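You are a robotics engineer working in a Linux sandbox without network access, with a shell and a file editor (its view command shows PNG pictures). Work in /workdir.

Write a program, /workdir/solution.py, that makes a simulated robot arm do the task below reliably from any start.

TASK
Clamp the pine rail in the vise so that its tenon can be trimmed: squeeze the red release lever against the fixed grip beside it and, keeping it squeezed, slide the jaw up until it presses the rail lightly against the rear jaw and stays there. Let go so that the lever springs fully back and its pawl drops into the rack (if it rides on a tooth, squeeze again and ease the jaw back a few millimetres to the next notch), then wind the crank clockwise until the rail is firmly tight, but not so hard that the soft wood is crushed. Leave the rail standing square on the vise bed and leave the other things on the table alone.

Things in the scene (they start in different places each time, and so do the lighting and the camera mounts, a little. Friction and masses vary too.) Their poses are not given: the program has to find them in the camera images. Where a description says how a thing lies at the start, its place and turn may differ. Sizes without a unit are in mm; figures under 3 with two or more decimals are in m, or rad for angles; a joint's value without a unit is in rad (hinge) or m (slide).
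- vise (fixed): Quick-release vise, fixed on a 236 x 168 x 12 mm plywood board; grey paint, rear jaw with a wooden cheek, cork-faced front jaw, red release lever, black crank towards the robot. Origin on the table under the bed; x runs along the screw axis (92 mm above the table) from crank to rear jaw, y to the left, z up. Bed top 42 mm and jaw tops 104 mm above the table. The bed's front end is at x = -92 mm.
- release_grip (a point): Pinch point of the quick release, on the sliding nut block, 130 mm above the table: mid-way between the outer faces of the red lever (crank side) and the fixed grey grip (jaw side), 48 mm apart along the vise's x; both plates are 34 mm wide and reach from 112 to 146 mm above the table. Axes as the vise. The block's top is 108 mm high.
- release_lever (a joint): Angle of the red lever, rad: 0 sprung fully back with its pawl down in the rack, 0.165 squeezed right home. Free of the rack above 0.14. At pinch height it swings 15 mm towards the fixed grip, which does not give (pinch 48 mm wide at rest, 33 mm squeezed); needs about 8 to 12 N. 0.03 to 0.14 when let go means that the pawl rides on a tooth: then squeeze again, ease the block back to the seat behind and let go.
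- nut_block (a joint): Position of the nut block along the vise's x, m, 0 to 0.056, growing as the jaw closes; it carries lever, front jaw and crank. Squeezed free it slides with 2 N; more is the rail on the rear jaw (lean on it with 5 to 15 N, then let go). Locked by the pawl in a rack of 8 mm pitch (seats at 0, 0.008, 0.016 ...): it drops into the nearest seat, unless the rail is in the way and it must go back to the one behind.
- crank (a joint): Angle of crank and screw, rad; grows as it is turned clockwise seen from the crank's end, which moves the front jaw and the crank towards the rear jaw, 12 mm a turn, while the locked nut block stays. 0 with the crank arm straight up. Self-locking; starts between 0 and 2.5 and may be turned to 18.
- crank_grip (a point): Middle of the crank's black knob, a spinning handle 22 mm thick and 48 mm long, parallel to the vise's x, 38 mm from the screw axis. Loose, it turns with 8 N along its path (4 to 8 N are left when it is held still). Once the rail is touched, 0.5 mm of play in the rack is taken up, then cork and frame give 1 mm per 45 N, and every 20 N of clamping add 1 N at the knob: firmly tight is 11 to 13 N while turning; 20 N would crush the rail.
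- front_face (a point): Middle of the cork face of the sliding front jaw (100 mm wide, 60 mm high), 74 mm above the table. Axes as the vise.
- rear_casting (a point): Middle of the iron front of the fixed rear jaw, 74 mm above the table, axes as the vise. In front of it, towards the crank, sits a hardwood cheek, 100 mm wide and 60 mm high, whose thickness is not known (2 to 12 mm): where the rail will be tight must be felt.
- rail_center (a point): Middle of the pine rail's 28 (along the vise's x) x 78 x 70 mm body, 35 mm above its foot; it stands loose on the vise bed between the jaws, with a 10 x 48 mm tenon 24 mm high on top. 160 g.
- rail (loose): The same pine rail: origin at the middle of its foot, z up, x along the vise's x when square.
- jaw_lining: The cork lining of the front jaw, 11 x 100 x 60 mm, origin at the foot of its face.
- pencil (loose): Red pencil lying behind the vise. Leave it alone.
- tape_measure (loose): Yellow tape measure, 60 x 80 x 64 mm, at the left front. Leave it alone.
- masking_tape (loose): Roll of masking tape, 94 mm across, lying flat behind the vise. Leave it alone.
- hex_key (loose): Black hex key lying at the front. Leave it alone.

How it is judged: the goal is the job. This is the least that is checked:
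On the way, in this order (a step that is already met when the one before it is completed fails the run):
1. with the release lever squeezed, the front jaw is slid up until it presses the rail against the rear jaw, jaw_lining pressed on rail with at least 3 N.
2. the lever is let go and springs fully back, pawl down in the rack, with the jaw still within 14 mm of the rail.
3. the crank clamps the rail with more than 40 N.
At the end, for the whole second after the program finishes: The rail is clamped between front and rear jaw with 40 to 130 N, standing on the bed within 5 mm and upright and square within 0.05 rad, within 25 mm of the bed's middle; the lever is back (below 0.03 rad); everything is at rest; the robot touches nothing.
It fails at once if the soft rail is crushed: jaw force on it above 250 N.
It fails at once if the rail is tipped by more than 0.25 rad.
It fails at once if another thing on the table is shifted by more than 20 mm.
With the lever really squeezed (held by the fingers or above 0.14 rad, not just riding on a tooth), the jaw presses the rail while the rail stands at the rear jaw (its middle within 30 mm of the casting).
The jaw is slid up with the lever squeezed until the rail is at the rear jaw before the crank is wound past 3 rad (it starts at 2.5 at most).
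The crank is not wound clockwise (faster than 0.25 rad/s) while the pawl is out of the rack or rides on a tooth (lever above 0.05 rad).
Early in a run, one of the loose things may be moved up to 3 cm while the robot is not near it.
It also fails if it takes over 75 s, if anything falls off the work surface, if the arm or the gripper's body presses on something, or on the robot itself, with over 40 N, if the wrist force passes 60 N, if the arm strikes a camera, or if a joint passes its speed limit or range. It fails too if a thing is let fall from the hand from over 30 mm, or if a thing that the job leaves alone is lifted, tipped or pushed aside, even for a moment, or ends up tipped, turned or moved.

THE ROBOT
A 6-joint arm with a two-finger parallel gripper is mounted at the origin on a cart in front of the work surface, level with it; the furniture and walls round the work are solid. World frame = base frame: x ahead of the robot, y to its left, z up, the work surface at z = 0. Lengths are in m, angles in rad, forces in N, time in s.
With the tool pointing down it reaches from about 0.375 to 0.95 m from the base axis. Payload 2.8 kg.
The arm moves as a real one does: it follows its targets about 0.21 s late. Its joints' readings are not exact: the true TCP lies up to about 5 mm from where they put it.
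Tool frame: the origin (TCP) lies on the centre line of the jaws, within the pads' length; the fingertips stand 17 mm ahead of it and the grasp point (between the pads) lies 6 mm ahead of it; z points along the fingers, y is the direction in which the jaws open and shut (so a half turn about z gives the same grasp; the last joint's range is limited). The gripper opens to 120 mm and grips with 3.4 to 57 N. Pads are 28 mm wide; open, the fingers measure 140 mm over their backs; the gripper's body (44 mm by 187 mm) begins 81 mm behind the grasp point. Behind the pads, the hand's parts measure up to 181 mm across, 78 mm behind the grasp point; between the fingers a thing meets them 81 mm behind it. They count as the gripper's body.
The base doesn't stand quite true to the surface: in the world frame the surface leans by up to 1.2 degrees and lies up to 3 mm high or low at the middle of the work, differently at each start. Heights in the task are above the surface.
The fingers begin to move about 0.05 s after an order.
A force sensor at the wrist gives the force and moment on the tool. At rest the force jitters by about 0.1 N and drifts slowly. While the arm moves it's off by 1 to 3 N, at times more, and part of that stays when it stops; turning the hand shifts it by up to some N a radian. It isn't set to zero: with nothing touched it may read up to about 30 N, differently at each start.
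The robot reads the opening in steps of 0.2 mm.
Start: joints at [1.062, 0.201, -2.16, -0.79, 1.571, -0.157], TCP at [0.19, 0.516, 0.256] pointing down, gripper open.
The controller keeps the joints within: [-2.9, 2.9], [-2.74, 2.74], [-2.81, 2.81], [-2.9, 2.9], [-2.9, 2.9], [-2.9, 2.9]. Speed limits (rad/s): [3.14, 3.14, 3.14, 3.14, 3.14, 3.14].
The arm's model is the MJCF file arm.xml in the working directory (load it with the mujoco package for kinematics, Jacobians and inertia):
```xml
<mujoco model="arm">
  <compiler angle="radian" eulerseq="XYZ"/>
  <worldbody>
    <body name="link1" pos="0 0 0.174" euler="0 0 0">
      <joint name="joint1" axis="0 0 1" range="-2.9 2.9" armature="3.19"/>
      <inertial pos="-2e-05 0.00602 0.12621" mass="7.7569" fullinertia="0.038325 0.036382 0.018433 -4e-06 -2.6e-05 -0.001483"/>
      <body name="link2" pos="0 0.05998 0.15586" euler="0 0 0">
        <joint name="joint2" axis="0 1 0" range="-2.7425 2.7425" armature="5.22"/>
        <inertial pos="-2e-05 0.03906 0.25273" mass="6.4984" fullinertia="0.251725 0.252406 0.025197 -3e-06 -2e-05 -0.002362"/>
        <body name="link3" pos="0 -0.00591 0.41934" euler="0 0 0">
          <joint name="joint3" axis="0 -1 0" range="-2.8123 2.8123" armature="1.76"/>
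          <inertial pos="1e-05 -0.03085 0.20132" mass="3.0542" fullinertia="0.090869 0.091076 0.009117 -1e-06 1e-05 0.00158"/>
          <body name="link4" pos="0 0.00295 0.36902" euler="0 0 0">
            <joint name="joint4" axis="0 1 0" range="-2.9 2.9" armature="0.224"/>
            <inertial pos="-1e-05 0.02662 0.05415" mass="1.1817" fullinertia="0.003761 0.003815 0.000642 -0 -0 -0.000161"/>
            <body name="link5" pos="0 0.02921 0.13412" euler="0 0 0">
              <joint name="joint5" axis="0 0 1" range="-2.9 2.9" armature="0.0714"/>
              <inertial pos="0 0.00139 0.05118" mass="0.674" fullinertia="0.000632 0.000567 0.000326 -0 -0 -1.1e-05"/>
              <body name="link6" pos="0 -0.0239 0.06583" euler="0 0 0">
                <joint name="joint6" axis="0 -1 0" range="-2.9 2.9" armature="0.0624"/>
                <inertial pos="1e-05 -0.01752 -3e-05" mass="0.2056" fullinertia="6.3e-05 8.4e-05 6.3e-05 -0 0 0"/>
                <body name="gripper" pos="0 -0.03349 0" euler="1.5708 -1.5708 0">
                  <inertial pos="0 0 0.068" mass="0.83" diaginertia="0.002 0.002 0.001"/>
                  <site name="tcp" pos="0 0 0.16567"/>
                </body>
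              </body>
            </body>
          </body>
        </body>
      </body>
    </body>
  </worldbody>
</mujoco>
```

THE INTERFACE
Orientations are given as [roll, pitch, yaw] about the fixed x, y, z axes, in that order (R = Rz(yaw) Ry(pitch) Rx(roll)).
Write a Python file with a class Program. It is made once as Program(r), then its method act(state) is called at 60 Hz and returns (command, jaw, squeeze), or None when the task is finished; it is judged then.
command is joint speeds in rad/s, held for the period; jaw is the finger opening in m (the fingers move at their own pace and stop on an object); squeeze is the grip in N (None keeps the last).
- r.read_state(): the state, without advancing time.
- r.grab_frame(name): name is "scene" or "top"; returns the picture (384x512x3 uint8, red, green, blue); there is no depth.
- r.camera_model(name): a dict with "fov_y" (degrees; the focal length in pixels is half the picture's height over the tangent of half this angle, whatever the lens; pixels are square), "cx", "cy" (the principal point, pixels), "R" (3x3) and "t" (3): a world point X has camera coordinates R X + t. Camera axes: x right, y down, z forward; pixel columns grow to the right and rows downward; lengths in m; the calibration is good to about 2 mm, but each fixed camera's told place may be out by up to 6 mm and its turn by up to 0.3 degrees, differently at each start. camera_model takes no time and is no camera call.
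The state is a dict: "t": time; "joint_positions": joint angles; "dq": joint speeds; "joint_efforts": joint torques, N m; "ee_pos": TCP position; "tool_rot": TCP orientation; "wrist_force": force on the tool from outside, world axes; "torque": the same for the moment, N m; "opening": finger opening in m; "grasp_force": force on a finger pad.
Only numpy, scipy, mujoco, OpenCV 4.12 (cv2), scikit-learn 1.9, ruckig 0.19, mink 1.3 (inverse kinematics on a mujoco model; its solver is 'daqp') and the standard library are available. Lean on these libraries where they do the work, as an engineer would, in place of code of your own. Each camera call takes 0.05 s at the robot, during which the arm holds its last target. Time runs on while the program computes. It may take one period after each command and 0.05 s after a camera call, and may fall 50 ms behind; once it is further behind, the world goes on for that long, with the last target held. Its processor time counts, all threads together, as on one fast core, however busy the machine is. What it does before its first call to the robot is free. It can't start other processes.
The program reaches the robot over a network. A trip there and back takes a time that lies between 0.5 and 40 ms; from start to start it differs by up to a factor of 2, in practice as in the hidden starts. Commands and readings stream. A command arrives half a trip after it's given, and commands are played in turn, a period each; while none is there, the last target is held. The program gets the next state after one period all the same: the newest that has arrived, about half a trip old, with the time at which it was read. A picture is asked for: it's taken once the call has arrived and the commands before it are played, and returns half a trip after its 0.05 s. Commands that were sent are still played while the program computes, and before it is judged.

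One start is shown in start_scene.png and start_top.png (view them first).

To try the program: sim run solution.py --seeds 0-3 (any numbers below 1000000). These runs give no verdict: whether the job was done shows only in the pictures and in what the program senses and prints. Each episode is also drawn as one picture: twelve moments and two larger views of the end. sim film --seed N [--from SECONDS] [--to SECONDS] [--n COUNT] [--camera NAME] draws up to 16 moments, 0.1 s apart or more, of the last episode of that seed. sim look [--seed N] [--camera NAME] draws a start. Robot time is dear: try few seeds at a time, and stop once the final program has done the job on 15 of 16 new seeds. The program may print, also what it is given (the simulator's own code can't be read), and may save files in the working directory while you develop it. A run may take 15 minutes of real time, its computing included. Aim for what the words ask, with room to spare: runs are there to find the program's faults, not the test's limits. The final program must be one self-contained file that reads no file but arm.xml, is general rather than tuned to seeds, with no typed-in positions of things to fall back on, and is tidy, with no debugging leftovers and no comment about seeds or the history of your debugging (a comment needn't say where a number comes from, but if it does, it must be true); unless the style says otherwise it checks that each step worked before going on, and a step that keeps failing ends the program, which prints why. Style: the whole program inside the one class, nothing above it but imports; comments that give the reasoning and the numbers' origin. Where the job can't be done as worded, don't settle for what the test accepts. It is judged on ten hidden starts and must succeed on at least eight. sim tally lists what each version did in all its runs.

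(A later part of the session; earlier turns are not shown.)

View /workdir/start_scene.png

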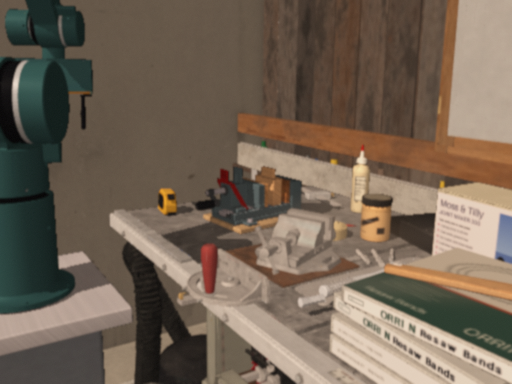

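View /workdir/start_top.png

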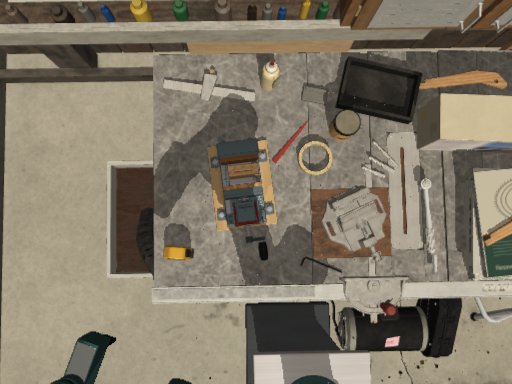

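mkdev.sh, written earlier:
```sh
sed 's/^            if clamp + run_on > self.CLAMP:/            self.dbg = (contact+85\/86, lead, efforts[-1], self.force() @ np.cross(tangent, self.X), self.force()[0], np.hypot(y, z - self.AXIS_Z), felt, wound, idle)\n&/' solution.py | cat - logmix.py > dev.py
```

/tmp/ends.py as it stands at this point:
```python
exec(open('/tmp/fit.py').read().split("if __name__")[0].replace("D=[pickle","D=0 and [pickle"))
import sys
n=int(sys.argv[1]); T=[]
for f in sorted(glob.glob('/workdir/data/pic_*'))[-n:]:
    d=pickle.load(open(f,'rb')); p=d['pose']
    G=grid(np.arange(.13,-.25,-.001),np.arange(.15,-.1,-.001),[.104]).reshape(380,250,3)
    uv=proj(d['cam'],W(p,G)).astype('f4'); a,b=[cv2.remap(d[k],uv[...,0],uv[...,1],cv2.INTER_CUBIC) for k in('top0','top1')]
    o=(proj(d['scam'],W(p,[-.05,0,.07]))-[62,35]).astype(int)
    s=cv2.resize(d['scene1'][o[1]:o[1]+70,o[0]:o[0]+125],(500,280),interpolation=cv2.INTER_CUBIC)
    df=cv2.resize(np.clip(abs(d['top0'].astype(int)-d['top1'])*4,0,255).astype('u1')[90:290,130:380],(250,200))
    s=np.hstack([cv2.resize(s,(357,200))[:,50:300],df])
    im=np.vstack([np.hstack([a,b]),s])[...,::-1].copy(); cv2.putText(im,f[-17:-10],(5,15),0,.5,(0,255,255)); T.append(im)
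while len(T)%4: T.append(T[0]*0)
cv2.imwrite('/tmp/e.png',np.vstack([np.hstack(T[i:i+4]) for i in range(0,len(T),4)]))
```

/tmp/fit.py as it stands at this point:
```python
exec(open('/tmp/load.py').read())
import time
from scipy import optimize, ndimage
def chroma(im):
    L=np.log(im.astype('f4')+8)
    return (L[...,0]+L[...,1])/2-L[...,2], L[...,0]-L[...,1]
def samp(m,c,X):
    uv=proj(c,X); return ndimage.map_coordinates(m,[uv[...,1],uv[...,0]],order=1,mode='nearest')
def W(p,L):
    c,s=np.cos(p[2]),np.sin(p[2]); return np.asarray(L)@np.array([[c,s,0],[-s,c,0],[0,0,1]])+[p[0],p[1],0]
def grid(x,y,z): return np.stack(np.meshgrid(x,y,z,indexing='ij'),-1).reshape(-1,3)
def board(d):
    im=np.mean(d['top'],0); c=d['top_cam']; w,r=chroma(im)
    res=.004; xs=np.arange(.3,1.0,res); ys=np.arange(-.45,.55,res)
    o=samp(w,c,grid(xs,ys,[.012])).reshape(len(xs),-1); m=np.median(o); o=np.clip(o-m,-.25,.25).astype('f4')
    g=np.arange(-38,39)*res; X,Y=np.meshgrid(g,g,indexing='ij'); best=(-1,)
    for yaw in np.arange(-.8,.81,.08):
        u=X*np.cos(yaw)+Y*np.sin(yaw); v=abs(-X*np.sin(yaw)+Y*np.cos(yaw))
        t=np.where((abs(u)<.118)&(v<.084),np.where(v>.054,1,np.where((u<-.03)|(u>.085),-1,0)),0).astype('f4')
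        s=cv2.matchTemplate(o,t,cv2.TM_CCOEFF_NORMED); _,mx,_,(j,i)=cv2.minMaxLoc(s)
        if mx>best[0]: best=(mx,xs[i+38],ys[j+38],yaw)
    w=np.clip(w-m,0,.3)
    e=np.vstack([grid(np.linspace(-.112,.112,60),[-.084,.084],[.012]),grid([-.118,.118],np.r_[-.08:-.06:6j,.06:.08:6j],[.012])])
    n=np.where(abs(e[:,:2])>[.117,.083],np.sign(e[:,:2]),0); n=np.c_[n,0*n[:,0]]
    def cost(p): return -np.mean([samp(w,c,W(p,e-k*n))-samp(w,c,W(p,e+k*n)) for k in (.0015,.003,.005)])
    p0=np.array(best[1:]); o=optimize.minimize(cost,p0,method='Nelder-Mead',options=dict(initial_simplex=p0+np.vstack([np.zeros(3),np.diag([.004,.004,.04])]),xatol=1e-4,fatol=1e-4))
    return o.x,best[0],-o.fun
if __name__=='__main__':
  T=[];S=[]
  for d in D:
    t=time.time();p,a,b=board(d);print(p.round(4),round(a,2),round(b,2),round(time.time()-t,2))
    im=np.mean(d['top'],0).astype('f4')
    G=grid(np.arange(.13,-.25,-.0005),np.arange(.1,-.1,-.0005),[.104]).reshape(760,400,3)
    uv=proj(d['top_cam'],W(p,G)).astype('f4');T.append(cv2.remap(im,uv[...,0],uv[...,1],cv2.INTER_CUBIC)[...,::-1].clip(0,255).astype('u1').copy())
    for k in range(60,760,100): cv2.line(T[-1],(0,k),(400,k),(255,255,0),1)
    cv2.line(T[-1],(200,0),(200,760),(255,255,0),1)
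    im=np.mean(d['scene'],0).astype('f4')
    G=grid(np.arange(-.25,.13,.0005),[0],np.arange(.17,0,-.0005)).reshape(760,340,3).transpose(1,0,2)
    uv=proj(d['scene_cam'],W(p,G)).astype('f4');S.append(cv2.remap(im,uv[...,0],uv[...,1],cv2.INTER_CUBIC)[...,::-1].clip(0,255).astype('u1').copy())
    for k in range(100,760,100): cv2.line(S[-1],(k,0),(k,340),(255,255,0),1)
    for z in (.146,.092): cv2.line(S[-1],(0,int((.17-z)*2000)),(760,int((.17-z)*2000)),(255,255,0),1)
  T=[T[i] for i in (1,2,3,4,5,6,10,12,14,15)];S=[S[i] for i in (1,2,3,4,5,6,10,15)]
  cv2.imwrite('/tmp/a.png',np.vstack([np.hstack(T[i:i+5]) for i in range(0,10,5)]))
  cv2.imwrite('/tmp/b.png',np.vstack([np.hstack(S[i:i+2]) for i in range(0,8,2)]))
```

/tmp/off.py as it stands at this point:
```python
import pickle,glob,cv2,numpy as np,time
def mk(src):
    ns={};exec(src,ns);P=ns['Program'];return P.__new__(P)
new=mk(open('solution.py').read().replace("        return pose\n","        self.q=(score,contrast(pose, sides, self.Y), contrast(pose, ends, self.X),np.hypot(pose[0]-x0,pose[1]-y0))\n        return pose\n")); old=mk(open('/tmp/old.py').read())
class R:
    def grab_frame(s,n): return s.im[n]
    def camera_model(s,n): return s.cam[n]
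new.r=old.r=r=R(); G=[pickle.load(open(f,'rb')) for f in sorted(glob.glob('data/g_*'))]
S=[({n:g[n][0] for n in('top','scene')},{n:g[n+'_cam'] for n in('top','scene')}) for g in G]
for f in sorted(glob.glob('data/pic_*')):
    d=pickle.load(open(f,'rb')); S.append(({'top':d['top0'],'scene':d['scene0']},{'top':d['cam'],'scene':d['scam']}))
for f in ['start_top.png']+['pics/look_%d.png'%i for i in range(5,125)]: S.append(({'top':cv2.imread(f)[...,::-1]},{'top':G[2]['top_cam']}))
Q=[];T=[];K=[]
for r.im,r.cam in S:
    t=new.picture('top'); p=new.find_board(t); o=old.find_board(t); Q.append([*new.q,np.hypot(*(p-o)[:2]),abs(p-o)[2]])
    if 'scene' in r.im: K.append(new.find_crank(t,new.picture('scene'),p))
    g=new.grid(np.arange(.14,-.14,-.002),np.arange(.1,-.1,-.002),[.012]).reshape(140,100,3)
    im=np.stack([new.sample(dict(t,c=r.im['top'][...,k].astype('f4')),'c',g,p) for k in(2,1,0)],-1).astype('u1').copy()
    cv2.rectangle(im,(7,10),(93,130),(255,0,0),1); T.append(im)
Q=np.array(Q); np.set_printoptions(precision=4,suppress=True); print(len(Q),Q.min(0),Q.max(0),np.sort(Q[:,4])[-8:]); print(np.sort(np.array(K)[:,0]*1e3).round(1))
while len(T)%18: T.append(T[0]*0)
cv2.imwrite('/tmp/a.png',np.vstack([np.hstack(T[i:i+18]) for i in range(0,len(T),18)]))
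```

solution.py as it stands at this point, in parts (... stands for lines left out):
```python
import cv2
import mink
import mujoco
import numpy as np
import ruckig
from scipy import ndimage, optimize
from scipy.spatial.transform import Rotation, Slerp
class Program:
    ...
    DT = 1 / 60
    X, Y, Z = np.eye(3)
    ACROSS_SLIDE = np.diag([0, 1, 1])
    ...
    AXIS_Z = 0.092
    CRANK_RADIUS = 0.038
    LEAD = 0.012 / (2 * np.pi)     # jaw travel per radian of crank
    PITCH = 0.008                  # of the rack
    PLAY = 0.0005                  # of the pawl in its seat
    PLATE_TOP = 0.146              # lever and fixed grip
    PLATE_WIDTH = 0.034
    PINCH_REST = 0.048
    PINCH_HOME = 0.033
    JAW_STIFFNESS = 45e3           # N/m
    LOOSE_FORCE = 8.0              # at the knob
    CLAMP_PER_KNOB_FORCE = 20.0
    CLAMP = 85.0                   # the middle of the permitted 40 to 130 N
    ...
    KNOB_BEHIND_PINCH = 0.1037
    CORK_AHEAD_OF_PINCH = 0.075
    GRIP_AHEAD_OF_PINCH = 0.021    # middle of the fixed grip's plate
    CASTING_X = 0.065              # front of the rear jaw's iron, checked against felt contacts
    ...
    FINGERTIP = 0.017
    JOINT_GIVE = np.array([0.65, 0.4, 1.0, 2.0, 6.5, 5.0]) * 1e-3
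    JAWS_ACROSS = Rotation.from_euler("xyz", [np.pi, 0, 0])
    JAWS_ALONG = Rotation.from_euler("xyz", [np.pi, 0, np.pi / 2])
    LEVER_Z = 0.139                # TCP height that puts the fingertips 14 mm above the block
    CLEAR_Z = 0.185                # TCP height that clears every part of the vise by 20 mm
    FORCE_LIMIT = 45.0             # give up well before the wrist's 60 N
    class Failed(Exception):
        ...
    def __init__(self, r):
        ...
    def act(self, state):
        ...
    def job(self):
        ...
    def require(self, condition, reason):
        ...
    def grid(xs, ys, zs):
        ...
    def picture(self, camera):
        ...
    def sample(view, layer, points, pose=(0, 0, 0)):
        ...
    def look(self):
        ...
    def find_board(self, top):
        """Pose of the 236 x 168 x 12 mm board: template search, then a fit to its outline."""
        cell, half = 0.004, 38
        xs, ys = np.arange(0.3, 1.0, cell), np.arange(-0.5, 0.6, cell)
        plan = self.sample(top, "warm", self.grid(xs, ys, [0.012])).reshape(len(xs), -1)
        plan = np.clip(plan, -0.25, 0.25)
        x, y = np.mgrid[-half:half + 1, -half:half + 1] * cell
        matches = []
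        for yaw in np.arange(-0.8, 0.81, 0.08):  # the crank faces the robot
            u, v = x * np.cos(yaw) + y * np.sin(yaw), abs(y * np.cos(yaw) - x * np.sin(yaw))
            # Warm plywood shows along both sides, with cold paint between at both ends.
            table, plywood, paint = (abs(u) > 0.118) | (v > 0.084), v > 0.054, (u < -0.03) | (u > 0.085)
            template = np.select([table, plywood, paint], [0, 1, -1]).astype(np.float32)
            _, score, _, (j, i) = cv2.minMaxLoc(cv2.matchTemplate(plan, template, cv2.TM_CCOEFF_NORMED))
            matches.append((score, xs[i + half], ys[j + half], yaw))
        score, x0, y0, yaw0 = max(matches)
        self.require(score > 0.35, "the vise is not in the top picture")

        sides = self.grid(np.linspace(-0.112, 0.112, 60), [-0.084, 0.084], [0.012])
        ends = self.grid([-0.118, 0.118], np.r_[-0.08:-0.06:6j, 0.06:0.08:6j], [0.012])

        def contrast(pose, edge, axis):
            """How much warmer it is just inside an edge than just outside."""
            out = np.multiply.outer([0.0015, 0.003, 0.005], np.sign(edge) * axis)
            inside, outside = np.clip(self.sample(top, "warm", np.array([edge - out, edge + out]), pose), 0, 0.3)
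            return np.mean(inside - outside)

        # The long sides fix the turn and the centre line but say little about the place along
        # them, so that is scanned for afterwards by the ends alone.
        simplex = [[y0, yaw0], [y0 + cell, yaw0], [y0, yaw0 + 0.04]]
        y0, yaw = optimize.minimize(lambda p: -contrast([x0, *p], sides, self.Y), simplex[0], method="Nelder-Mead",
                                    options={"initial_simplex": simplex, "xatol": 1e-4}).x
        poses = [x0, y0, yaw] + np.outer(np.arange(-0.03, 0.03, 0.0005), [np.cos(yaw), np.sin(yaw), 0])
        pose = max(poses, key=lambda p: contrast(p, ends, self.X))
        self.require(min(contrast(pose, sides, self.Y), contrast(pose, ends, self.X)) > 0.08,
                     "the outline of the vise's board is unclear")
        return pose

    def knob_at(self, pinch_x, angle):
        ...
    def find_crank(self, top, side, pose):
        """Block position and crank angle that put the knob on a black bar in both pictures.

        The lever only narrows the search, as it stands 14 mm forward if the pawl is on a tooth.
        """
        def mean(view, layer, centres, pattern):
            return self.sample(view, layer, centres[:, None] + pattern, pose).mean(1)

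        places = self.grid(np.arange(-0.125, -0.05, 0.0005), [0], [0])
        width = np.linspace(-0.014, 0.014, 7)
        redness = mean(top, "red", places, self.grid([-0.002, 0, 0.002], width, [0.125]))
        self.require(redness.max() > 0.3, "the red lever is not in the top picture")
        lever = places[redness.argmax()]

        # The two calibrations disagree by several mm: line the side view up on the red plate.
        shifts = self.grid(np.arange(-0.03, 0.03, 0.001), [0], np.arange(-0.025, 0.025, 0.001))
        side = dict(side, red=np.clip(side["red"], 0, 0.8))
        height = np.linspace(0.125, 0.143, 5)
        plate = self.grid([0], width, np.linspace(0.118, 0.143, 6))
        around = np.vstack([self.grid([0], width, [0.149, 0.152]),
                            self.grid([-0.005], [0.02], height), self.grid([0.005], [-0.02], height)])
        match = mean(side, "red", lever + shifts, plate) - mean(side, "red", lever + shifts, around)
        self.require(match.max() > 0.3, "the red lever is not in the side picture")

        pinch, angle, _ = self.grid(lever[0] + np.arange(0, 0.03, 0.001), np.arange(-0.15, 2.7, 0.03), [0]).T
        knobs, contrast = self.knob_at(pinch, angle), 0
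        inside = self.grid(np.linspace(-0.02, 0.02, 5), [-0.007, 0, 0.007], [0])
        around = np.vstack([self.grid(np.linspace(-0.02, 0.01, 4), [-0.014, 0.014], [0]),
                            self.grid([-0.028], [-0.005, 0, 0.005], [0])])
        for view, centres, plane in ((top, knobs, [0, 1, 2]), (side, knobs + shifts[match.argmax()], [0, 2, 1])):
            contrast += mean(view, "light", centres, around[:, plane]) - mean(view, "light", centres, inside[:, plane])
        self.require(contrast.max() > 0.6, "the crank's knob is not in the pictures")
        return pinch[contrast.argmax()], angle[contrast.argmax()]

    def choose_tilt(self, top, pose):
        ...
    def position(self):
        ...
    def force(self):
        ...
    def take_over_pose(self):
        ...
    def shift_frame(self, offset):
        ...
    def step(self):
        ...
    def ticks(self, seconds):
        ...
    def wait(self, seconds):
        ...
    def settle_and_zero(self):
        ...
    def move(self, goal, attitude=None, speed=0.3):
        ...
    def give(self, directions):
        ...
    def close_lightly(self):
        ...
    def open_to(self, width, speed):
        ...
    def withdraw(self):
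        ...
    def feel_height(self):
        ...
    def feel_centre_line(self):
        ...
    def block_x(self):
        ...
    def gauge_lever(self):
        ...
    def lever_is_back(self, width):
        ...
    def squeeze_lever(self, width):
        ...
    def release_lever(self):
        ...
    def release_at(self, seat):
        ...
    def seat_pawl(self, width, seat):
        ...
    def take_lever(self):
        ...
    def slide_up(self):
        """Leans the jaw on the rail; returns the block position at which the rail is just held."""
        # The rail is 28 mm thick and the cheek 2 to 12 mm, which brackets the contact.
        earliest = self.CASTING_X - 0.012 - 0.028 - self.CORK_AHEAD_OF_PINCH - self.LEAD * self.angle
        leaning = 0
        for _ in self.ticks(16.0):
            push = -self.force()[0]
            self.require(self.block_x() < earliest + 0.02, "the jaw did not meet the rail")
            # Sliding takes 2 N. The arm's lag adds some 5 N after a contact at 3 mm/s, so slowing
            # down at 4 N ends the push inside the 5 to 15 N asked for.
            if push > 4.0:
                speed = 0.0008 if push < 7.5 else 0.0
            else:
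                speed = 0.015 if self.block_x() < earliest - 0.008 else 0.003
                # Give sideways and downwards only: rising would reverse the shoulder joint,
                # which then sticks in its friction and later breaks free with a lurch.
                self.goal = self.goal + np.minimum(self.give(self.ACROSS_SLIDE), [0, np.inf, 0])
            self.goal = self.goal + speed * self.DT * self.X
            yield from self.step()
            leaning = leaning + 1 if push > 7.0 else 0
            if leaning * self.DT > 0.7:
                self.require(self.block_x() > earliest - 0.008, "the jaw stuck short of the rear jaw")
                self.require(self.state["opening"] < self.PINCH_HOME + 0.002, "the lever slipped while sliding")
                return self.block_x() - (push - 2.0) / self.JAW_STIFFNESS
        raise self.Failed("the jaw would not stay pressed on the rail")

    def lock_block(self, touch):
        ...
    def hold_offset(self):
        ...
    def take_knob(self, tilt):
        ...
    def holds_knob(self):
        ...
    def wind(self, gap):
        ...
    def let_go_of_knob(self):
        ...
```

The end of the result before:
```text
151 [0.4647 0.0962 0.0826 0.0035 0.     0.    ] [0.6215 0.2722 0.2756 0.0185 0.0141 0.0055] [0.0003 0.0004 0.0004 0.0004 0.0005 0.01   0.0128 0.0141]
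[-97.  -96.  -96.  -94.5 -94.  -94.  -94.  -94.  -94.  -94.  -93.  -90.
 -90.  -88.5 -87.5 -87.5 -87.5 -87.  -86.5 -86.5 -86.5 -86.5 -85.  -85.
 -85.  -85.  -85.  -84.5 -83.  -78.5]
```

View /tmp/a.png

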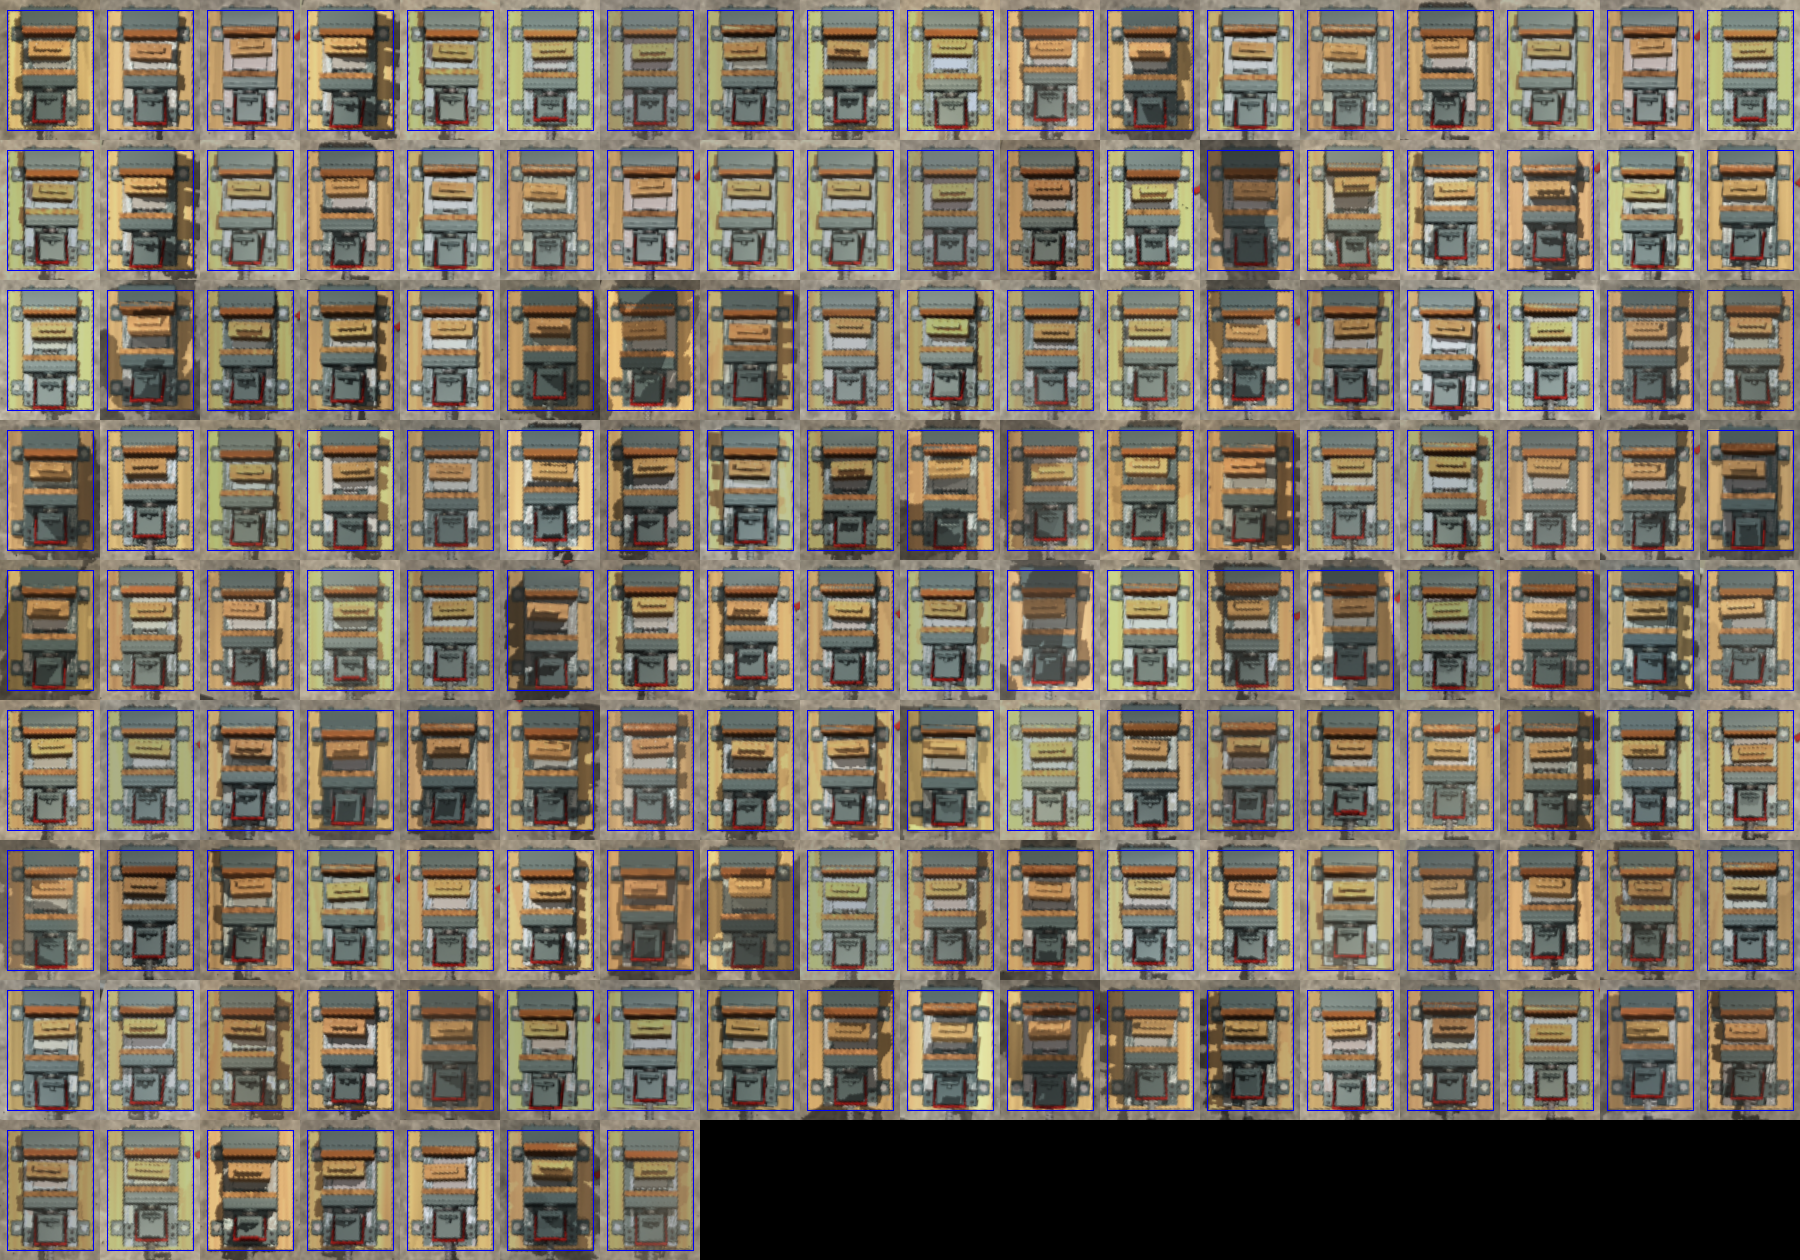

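```bash
cd /workdir; python - <<'E'
s=open('solution.py').read()
def rep(a,b):
    global s
    assert s.count(a)==1,a; s=s.replace(a,b)
rep("self.X)) > 0.08,","self.X)) > 0.04,")
rep("speed = 0.015 if self.block_x() < earliest - 0.008 else 0.003","speed = 0.011 if self.block_x() < earliest - 0.009 else 0.003")
rep("self.block_x() > earliest - 0.008,","self.block_x() > earliest - 0.012,")
rep("which brackets the contact.","which brackets the contact. The 9 mm\n        # of margin before it cover the pictures' error and the arm's lag.")
open('solution.py','w').write(s)
E
awk 'length>120' solution.py; sim run solution.py --seeds 2005 | grep -v drawn; sim run solution.py --seeds 3000-3003 | grep -v drawn
```

```text
seed 2005: ran (37.92 s, 0.06 s of it while the program computed)
  peaks (forces smoothed over 0.04 s; joint_speed as a share of its limit): {'wrist_N': 35.27, 'joint_speed': 0.53}
  printed:
    Rail clamped: 89 N by the force on the knob, 81 N by the jaw's travel.
1 run
seed 3000: ran (47.28 s, 0.07 s of it while the program computed)
  peaks (forces smoothed over 0.04 s; joint_speed as a share of its limit): {'wrist_N': 18.31, 'joint_speed': 0.53}
  printed:
    Rail clamped: 76 N by the force on the knob, 96 N by the jaw's travel.
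seed 3001: ran (43.48 s, 0.07 s of it while the program computed)
  peaks (forces smoothed over 0.04 s; joint_speed as a share of its limit): {'wrist_N': 16.6, 'joint_speed': 0.53}
  printed:
    Rail clamped: 94 N by the force on the knob, 76 N by the jaw's travel.
seed 3002: ran (39.66 s, 0.07 s of it while the program computed)
  peaks (forces smoothed over 0.04 s; joint_speed as a share of its limit): {'wrist_N': 23.52, 'joint_speed': 0.53}
  printed:
    Rail clamped: 78 N by the force on the knob, 93 N by the jaw's travel.
seed 3003: ran (45.81 s, 0.07 s of it while the program computed)
  peaks (forces smoothed over 0.04 s; joint_speed as a share of its limit): {'wrist_N': 27.6, 'joint_speed': 0.53}
  printed:
    Rail clamped: 80 N by the force on the knob, 90 N by the jaw's travel.
4 run
```

```bash
cd /workdir; sh mkdev.sh; sim run dev.py --seeds 2005; python /tmp/plot.py -1 13 40
```

View /tmp/p.png

```text
seed 2005: ran (40.99 s, 0.13 s of it while the program computed)
  peaks (forces smoothed over 0.04 s; joint_speed as a share of its limit): {'wrist_N': 35.14, 'joint_speed': 0.53}
  printed:
    pose [0.621 0.149 0.365] pinch -0.0960 angle 2.22 tilt 0.0
    shift [0.  0.  0.3]
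    shift [-0.  -5.5 -0. ]
    gauge w 48.3 x -87.3 t 16.0
    shift [8.7 0.  0. ]
    touch -64.3 past earliest -10.1 phase 7.7 lean 20.4 peak 20.6 open 30.9
    gauge w 48.5 x -63.7 t 25.0
    knob err [-0.1 -0.7  0. ] [-0.5 -2.5  0. ]
    end angle 3.06 felt 84 wound 75 idle 8.0
    run-on 0.08 [  8.3 -12.7 -12.6]
    Rail clamped: 90 N by the force on the knob, 81 N by the jaw's travel.
    t=36.6 log 1877701
seed 2005 drawn, picture: /workdir/pics/film_55_2005.png
1 run
cpu [0.00146134 0.00149    0.00185549 0.00353723] 8.122824764299144e-05
```

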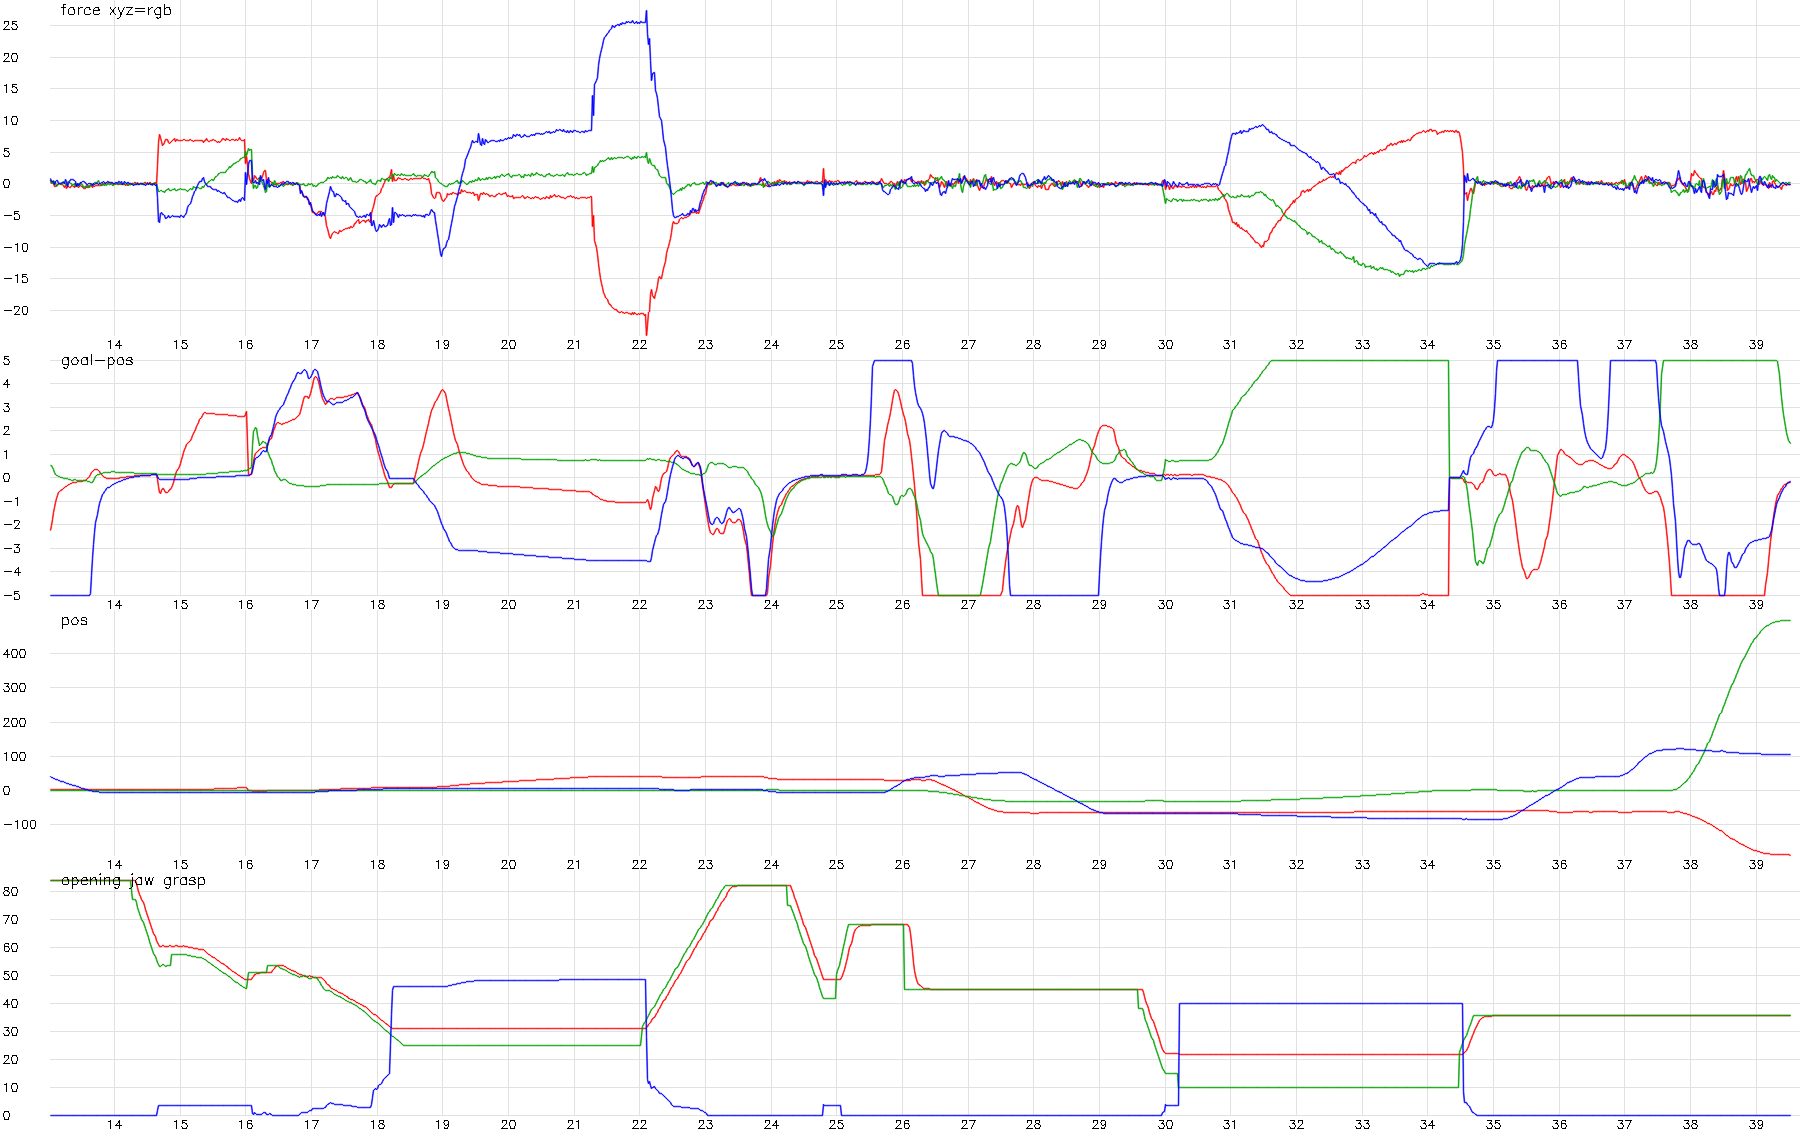

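```bash
cd /workdir; cat > /tmp/off2.py <<'E'
exec(open('/tmp/off.py').read().split("Q=[];T=[]")[0])
src=open('solution.py').read()
import re
p=mk(src.replace("        pinch, angle, _ = self.grid(","        self.lever=lever[0]; self.sh=shifts[match.argmax()]\n        pinch, angle, _ = self.grid(")); p.r=r
T=[]
for r.im,r.cam in S:
    t=p.picture('top'); pose=p.find_board(t)
    if 'scene' not in r.im: continue
    s=p.picture('scene'); x,a=p.find_crank(t,s,pose)
    xs=p.lever+np.arange(0,.03,.0005); K=p.knob_at(xs,xs*0+a)[:,None]
    w=[-.004,0,.004]
    c=p.sample(t,'light',K+p.grid([-.0255,-.027,-.029],w,[0]),pose).mean(1)-p.sample(t,'light',K+p.grid([-.0225,-.021,-.019],w,[0]),pose).mean(1)
    print('lever %.1f rel %.1f top-end rel %.1f (%.2f) a %.2f'%(p.lever*1e3,(x-p.lever)*1e3,(xs[c.argmax()]-p.lever)*1e3,c.max(),a),p.sh.round(3))
row=[]
r.im,r.cam=[q for q in S if 'scene' in q[0]][-1]; t=p.picture('top'); pose=p.find_board(t); x,a=p.find_crank(t,p.picture('scene'),pose)
exec(open('/tmp/fit.py').read().split("if __name__")[0].replace("D=[pickle","D=0 and [pickle"))
for cam,off in(('top',0),('scene',p.sh)):
    K=p.knob_at(np.array(x),np.array(a))+off
    c=proj(r.cam[cam],W(pose,K)); o=(c-30).astype(int)
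    im=cv2.resize(r.im[cam][o[1]:o[1]+60,o[0]:o[0]+60,::-1],None,fx=10,fy=10,interpolation=cv2.INTER_CUBIC)
    for P in (K+[.024,0,0],K-[.024,0,0],np.array([p.lever,0,.146])+off): cv2.circle(im,tuple(((proj(r.cam[cam],W(pose,P))-o+.5)*10).astype(int)),3,(0,255,0),-1)
    row.append(im)
cv2.imwrite('/tmp/a.png',np.hstack(row))
E
python /tmp/off2.py
```

View /tmp/a.png

```text
lever -104.5 rel 20.0 top-end rel 22.5 (1.51) a 0.75 [0.016 0.    0.   ]
lever -108.0 rel 21.0 top-end rel 22.5 (1.49) a 1.65 [0.002 0.    0.009]
lever -109.5 rel 22.0 top-end rel 23.0 (1.39) a 0.24 [-0.006  0.    -0.005]
lever -116.0 rel 22.0 top-end rel 23.0 (1.44) a 2.01 [-0.009  0.     0.004]
lever -107.0 rel 22.0 top-end rel 23.5 (1.54) a 2.16 [ 0.002  0.    -0.002]
lever -97.0 rel 7.0 top-end rel 9.0 (1.46) a 2.16 [0.001 0.    0.012]
lever -106.0 rel 21.0 top-end rel 21.5 (0.80) a 0.78 [-0.004  0.     0.01 ]
lever -109.5 rel 21.0 top-end rel 22.5 (1.48) a 1.29 [0.    0.    0.002]
lever -105.0 rel 22.0 top-end rel 22.0 (1.23) a 0.78 [-0.013  0.     0.009]
lever -114.0 rel 21.0 top-end rel 22.0 (1.57) a 1.95 [0.004 0.    0.001]
lever -98.5 rel 20.0 top-end rel 21.5 (1.02) a 1.05 [0.006 0.    0.009]
lever -114.5 rel 20.0 top-end rel 22.5 (1.10) a 0.63 [ 0.002  0.    -0.007]
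lever -117.0 rel 21.0 top-end rel 23.0 (1.66) a 1.02 [ 0.002  0.    -0.003]
lever -114.0 rel 20.0 top-end rel 21.5 (0.94) a 1.95 [-0.005  0.     0.004]
lever -116.0 rel 22.0 top-end rel 22.5 (1.38) a 1.86 [-0.003  0.     0.003]
lever -107.5 rel 21.0 top-end rel 22.0 (0.97) a 0.09 [0.008 0.    0.   ]
lever -109.5 rel 22.0 top-end rel 23.0 (1.39) a 0.24 [-0.006  0.    -0.005]
lever -97.0 rel 7.0 top-end rel 9.0 (1.46) a 2.16 [0.001 0.    0.012]
lever -107.0 rel 22.0 top-end rel 23.5 (1.54) a 2.16 [ 0.002  0.    -0.002]
lever -116.0 rel 22.0 top-end rel 23.0 (1.44) a 2.01 [-0.009  0.     0.004]
lever -107.5 rel 21.0 top-end rel 22.0 (0.97) a 0.09 [0.008 0.    0.   ]
lever -116.0 rel 22.0 top-end rel 22.5 (1.38) a 1.86 [-0.003  0.     0.003]
lever -117.0 rel 21.0 top-end rel 23.0 (1.66) a 1.02 [ 0.002  0.    -0.004]
lever -114.0 rel 20.0 top-end rel 21.5 (0.94) a 1.95 [-0.005  0.     0.004]
lever -109.5 rel 22.0 top-end rel 23.0 (1.39) a 0.24 [-0.006  0.    -0.005]
lever -107.5 rel 21.0 top-end rel 22.0 (0.97) a 0.09 [0.008 0.    0.   ]
lever -107.5 rel 21.0 top-end rel 22.0 (0.97) a 0.09 [0.008 0.    0.   ]
lever -106.0 rel 21.0 top-end rel 21.5 (0.80) a 0.78 [-0.004  0.     0.01 ]
lever -107.0 rel 22.0 top-end rel 22.5 (1.50) a -0.06 [ 0.009  0.    -0.001]
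lever -109.0 rel 12.0 top-end rel 23.5 (1.01) a 2.22 [ 0.     0.    -0.003]
lever -109.0 rel 12.0 top-end rel 23.5 (1.01) a 2.22 [ 0.     0.    -0.003]
```

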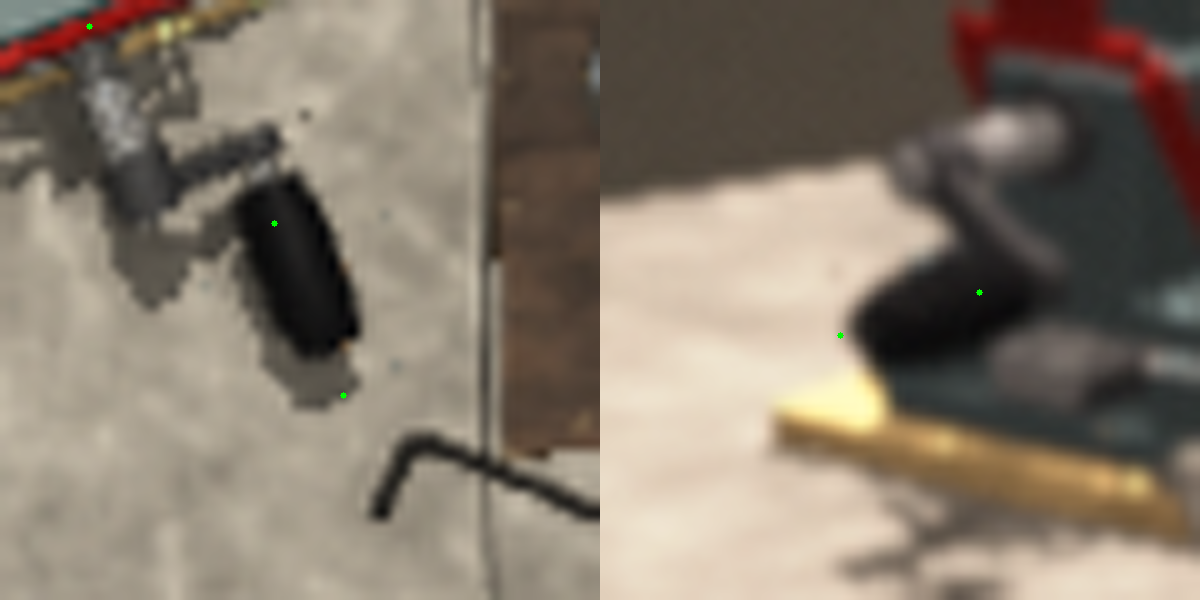

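```bash
cd /workdir; python - <<'E'
s=open('solution.py').read()
def rep(a,b):
    global s
    assert s.count(a)==1,a; s=s.replace(a,b)
rep('''        return pinch[contrast.argmax()], angle[contrast.argmax()]
''','''
        # A shadow can lengthen the knob, so the place along the screw is left mostly to the colour
        # step between the front jaw's paint and its 11 mm of cork.
        faces = np.outer(pinch + self.CORK_AHEAD_OF_PINCH + self.LEAD * angle, self.X)
        cork, paint = (mean(top, "warm", faces, self.grid(xs, np.linspace(-0.04, 0.04, 5), [0.104]))
                       for xs in ([-0.009, -0.006, -0.003], [-0.013, -0.016, -0.022]))
        best = np.argmax(contrast + 3 * (cork - paint))
        self.require(cork[best] - paint[best] > 0.15, "the front jaw is not in the top picture")
        return pinch[best], angle[best]
''')
rep('''"""Block position and crank angle that put the knob on a black bar in both pictures.''','''"""Block position and crank angle that best explain the black knob and the cork strip.''')
open('solution.py','w').write(s)
s=open('/tmp/off2.py').read().split("row=[]")[0]
s=s.replace("src=open('solution.py').read()","src=open('solution.py').read().replace('        return pinch[best]','        self.ck=cork[best]-paint[best]; self.only=pinch[np.argmax(np.where(angle==angle[best],cork-paint,-9))]\\n        return pinch[best]')").replace("p.sh.round(3))","'cork %.2f only %.1f'%(p.ck,(p.only-p.lever)*1e3))")
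open('/tmp/off2.py','w').write(s)
E
python /tmp/off2.py | sort -u
```

```text
lever -104.5 rel 21.0 top-end rel 22.5 (1.51) a 0.75 cork 0.62 only 21.0
lever -105.0 rel 22.0 top-end rel 22.0 (1.23) a 0.78 cork 0.58 only 22.0
lever -106.0 rel 22.0 top-end rel 21.5 (0.80) a 0.78 cork 0.53 only 23.0
lever -107.0 rel 22.0 top-end rel 22.5 (1.50) a -0.06 cork 0.57 only 23.0
lever -107.0 rel 22.0 top-end rel 23.5 (1.54) a 2.16 cork 0.50 only 22.0
lever -107.5 rel 22.0 top-end rel 22.0 (0.97) a 0.09 cork 0.50 only 23.0
lever -108.0 rel 23.0 top-end rel 22.5 (1.49) a 1.65 cork 0.56 only 23.0
lever -109.0 rel 22.0 top-end rel 23.5 (1.01) a 2.22 cork 0.58 only 23.0
lever -109.5 rel 23.0 top-end rel 22.5 (1.48) a 1.29 cork 0.58 only 23.0
lever -109.5 rel 23.0 top-end rel 23.0 (1.39) a 0.24 cork 0.57 only 23.0
lever -114.0 rel 22.0 top-end rel 21.5 (0.94) a 1.95 cork 0.53 only 22.0
lever -114.0 rel 22.0 top-end rel 22.0 (1.57) a 1.95 cork 0.51 only 22.0
lever -114.5 rel 22.0 top-end rel 22.5 (1.10) a 0.63 cork 0.60 only 22.0
lever -116.0 rel 22.0 top-end rel 22.5 (1.38) a 1.86 cork 0.62 only 22.0
lever -116.0 rel 23.0 top-end rel 23.0 (1.44) a 2.01 cork 0.60 only 23.0
lever -117.0 rel 23.0 top-end rel 23.0 (1.66) a 0.99 cork 0.56 only 23.0
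lever -117.0 rel 23.0 top-end rel 23.0 (1.66) a 1.02 cork 0.56 only 23.0
lever -97.0 rel 9.0 top-end rel 8.5 (1.46) a 2.19 cork 0.59 only 9.0
lever -98.5 rel 22.0 top-end rel 21.5 (1.02) a 1.05 cork 0.54 only 22.0
```

```bash
cd /workdir; awk 'length>120' solution.py; for r in 2005 4000-4003 4004-4007; do sim run solution.py --seeds $r | grep -v -e drawn -e printed; done
```

```text
seed 2005: ran (46.82 s, 0.07 s of it while the program computed)
  peaks (forces smoothed over 0.04 s; joint_speed as a share of its limit): {'wrist_N': 16.94, 'joint_speed': 0.53}
    Rail clamped: 70 N by the force on the knob, 120 N by the jaw's travel.
1 run
seed 4000: ran (45.53 s, 0.07 s of it while the program computed)
  peaks (forces smoothed over 0.04 s; joint_speed as a share of its limit): {'wrist_N': 21.04, 'joint_speed': 0.53}
    Rail clamped: 90 N by the force on the knob, 81 N by the jaw's travel.
seed 4001: ran (42.08 s, 0.07 s of it while the program computed)
  peaks (forces smoothed over 0.04 s; joint_speed as a share of its limit): {'wrist_N': 21.86, 'joint_speed': 0.53}
    Rail clamped: 70 N by the force on the knob, 103 N by the jaw's travel.
seed 4002: ran (41.78 s, 0.07 s of it while the program computed)
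  peaks (forces smoothed over 0.04 s; joint_speed as a share of its limit): {'wrist_N': 20.48, 'joint_speed': 0.53}
    Rail clamped: 84 N by the force on the knob, 87 N by the jaw's travel.
seed 4003: ran (44.54 s, 0.07 s of it while the program computed)
  peaks (forces smoothed over 0.04 s; joint_speed as a share of its limit): {'wrist_N': 27.77, 'joint_speed': 0.53}
    Rail clamped: 88 N by the force on the knob, 82 N by the jaw's travel.
4 run
seed 4004: ran (42.58 s, 0.07 s of it while the program computed)
  peaks (forces smoothed over 0.04 s; joint_speed as a share of its limit): {'wrist_N': 21.32, 'joint_speed': 0.54}
    Rail clamped: 80 N by the force on the knob, 91 N by the jaw's travel.
seed 4005: ran (48.68 s, 0.07 s of it while the program computed)
  peaks (forces smoothed over 0.04 s; joint_speed as a share of its limit): {'wrist_N': 15.86, 'joint_speed': 0.53}
    Rail clamped: 71 N by the force on the knob, 121 N by the jaw's travel.
seed 4006: ran (41.95 s, 0.07 s of it while the program computed)
  peaks (forces smoothed over 0.04 s; joint_speed as a share of its limit): {'wrist_N': 22.22, 'joint_speed': 0.53}
    Rail clamped: 89 N by the force on the knob, 82 N by the jaw's travel.
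seed 4007: ran (42.76 s, 0.07 s of it while the program computed)
  peaks (forces smoothed over 0.04 s; joint_speed as a share of its limit): {'wrist_N': 20.41, 'joint_speed': 0.53}
    Rail clamped: 90 N by the force on the knob, 81 N by the jaw's travel.
4 run
```

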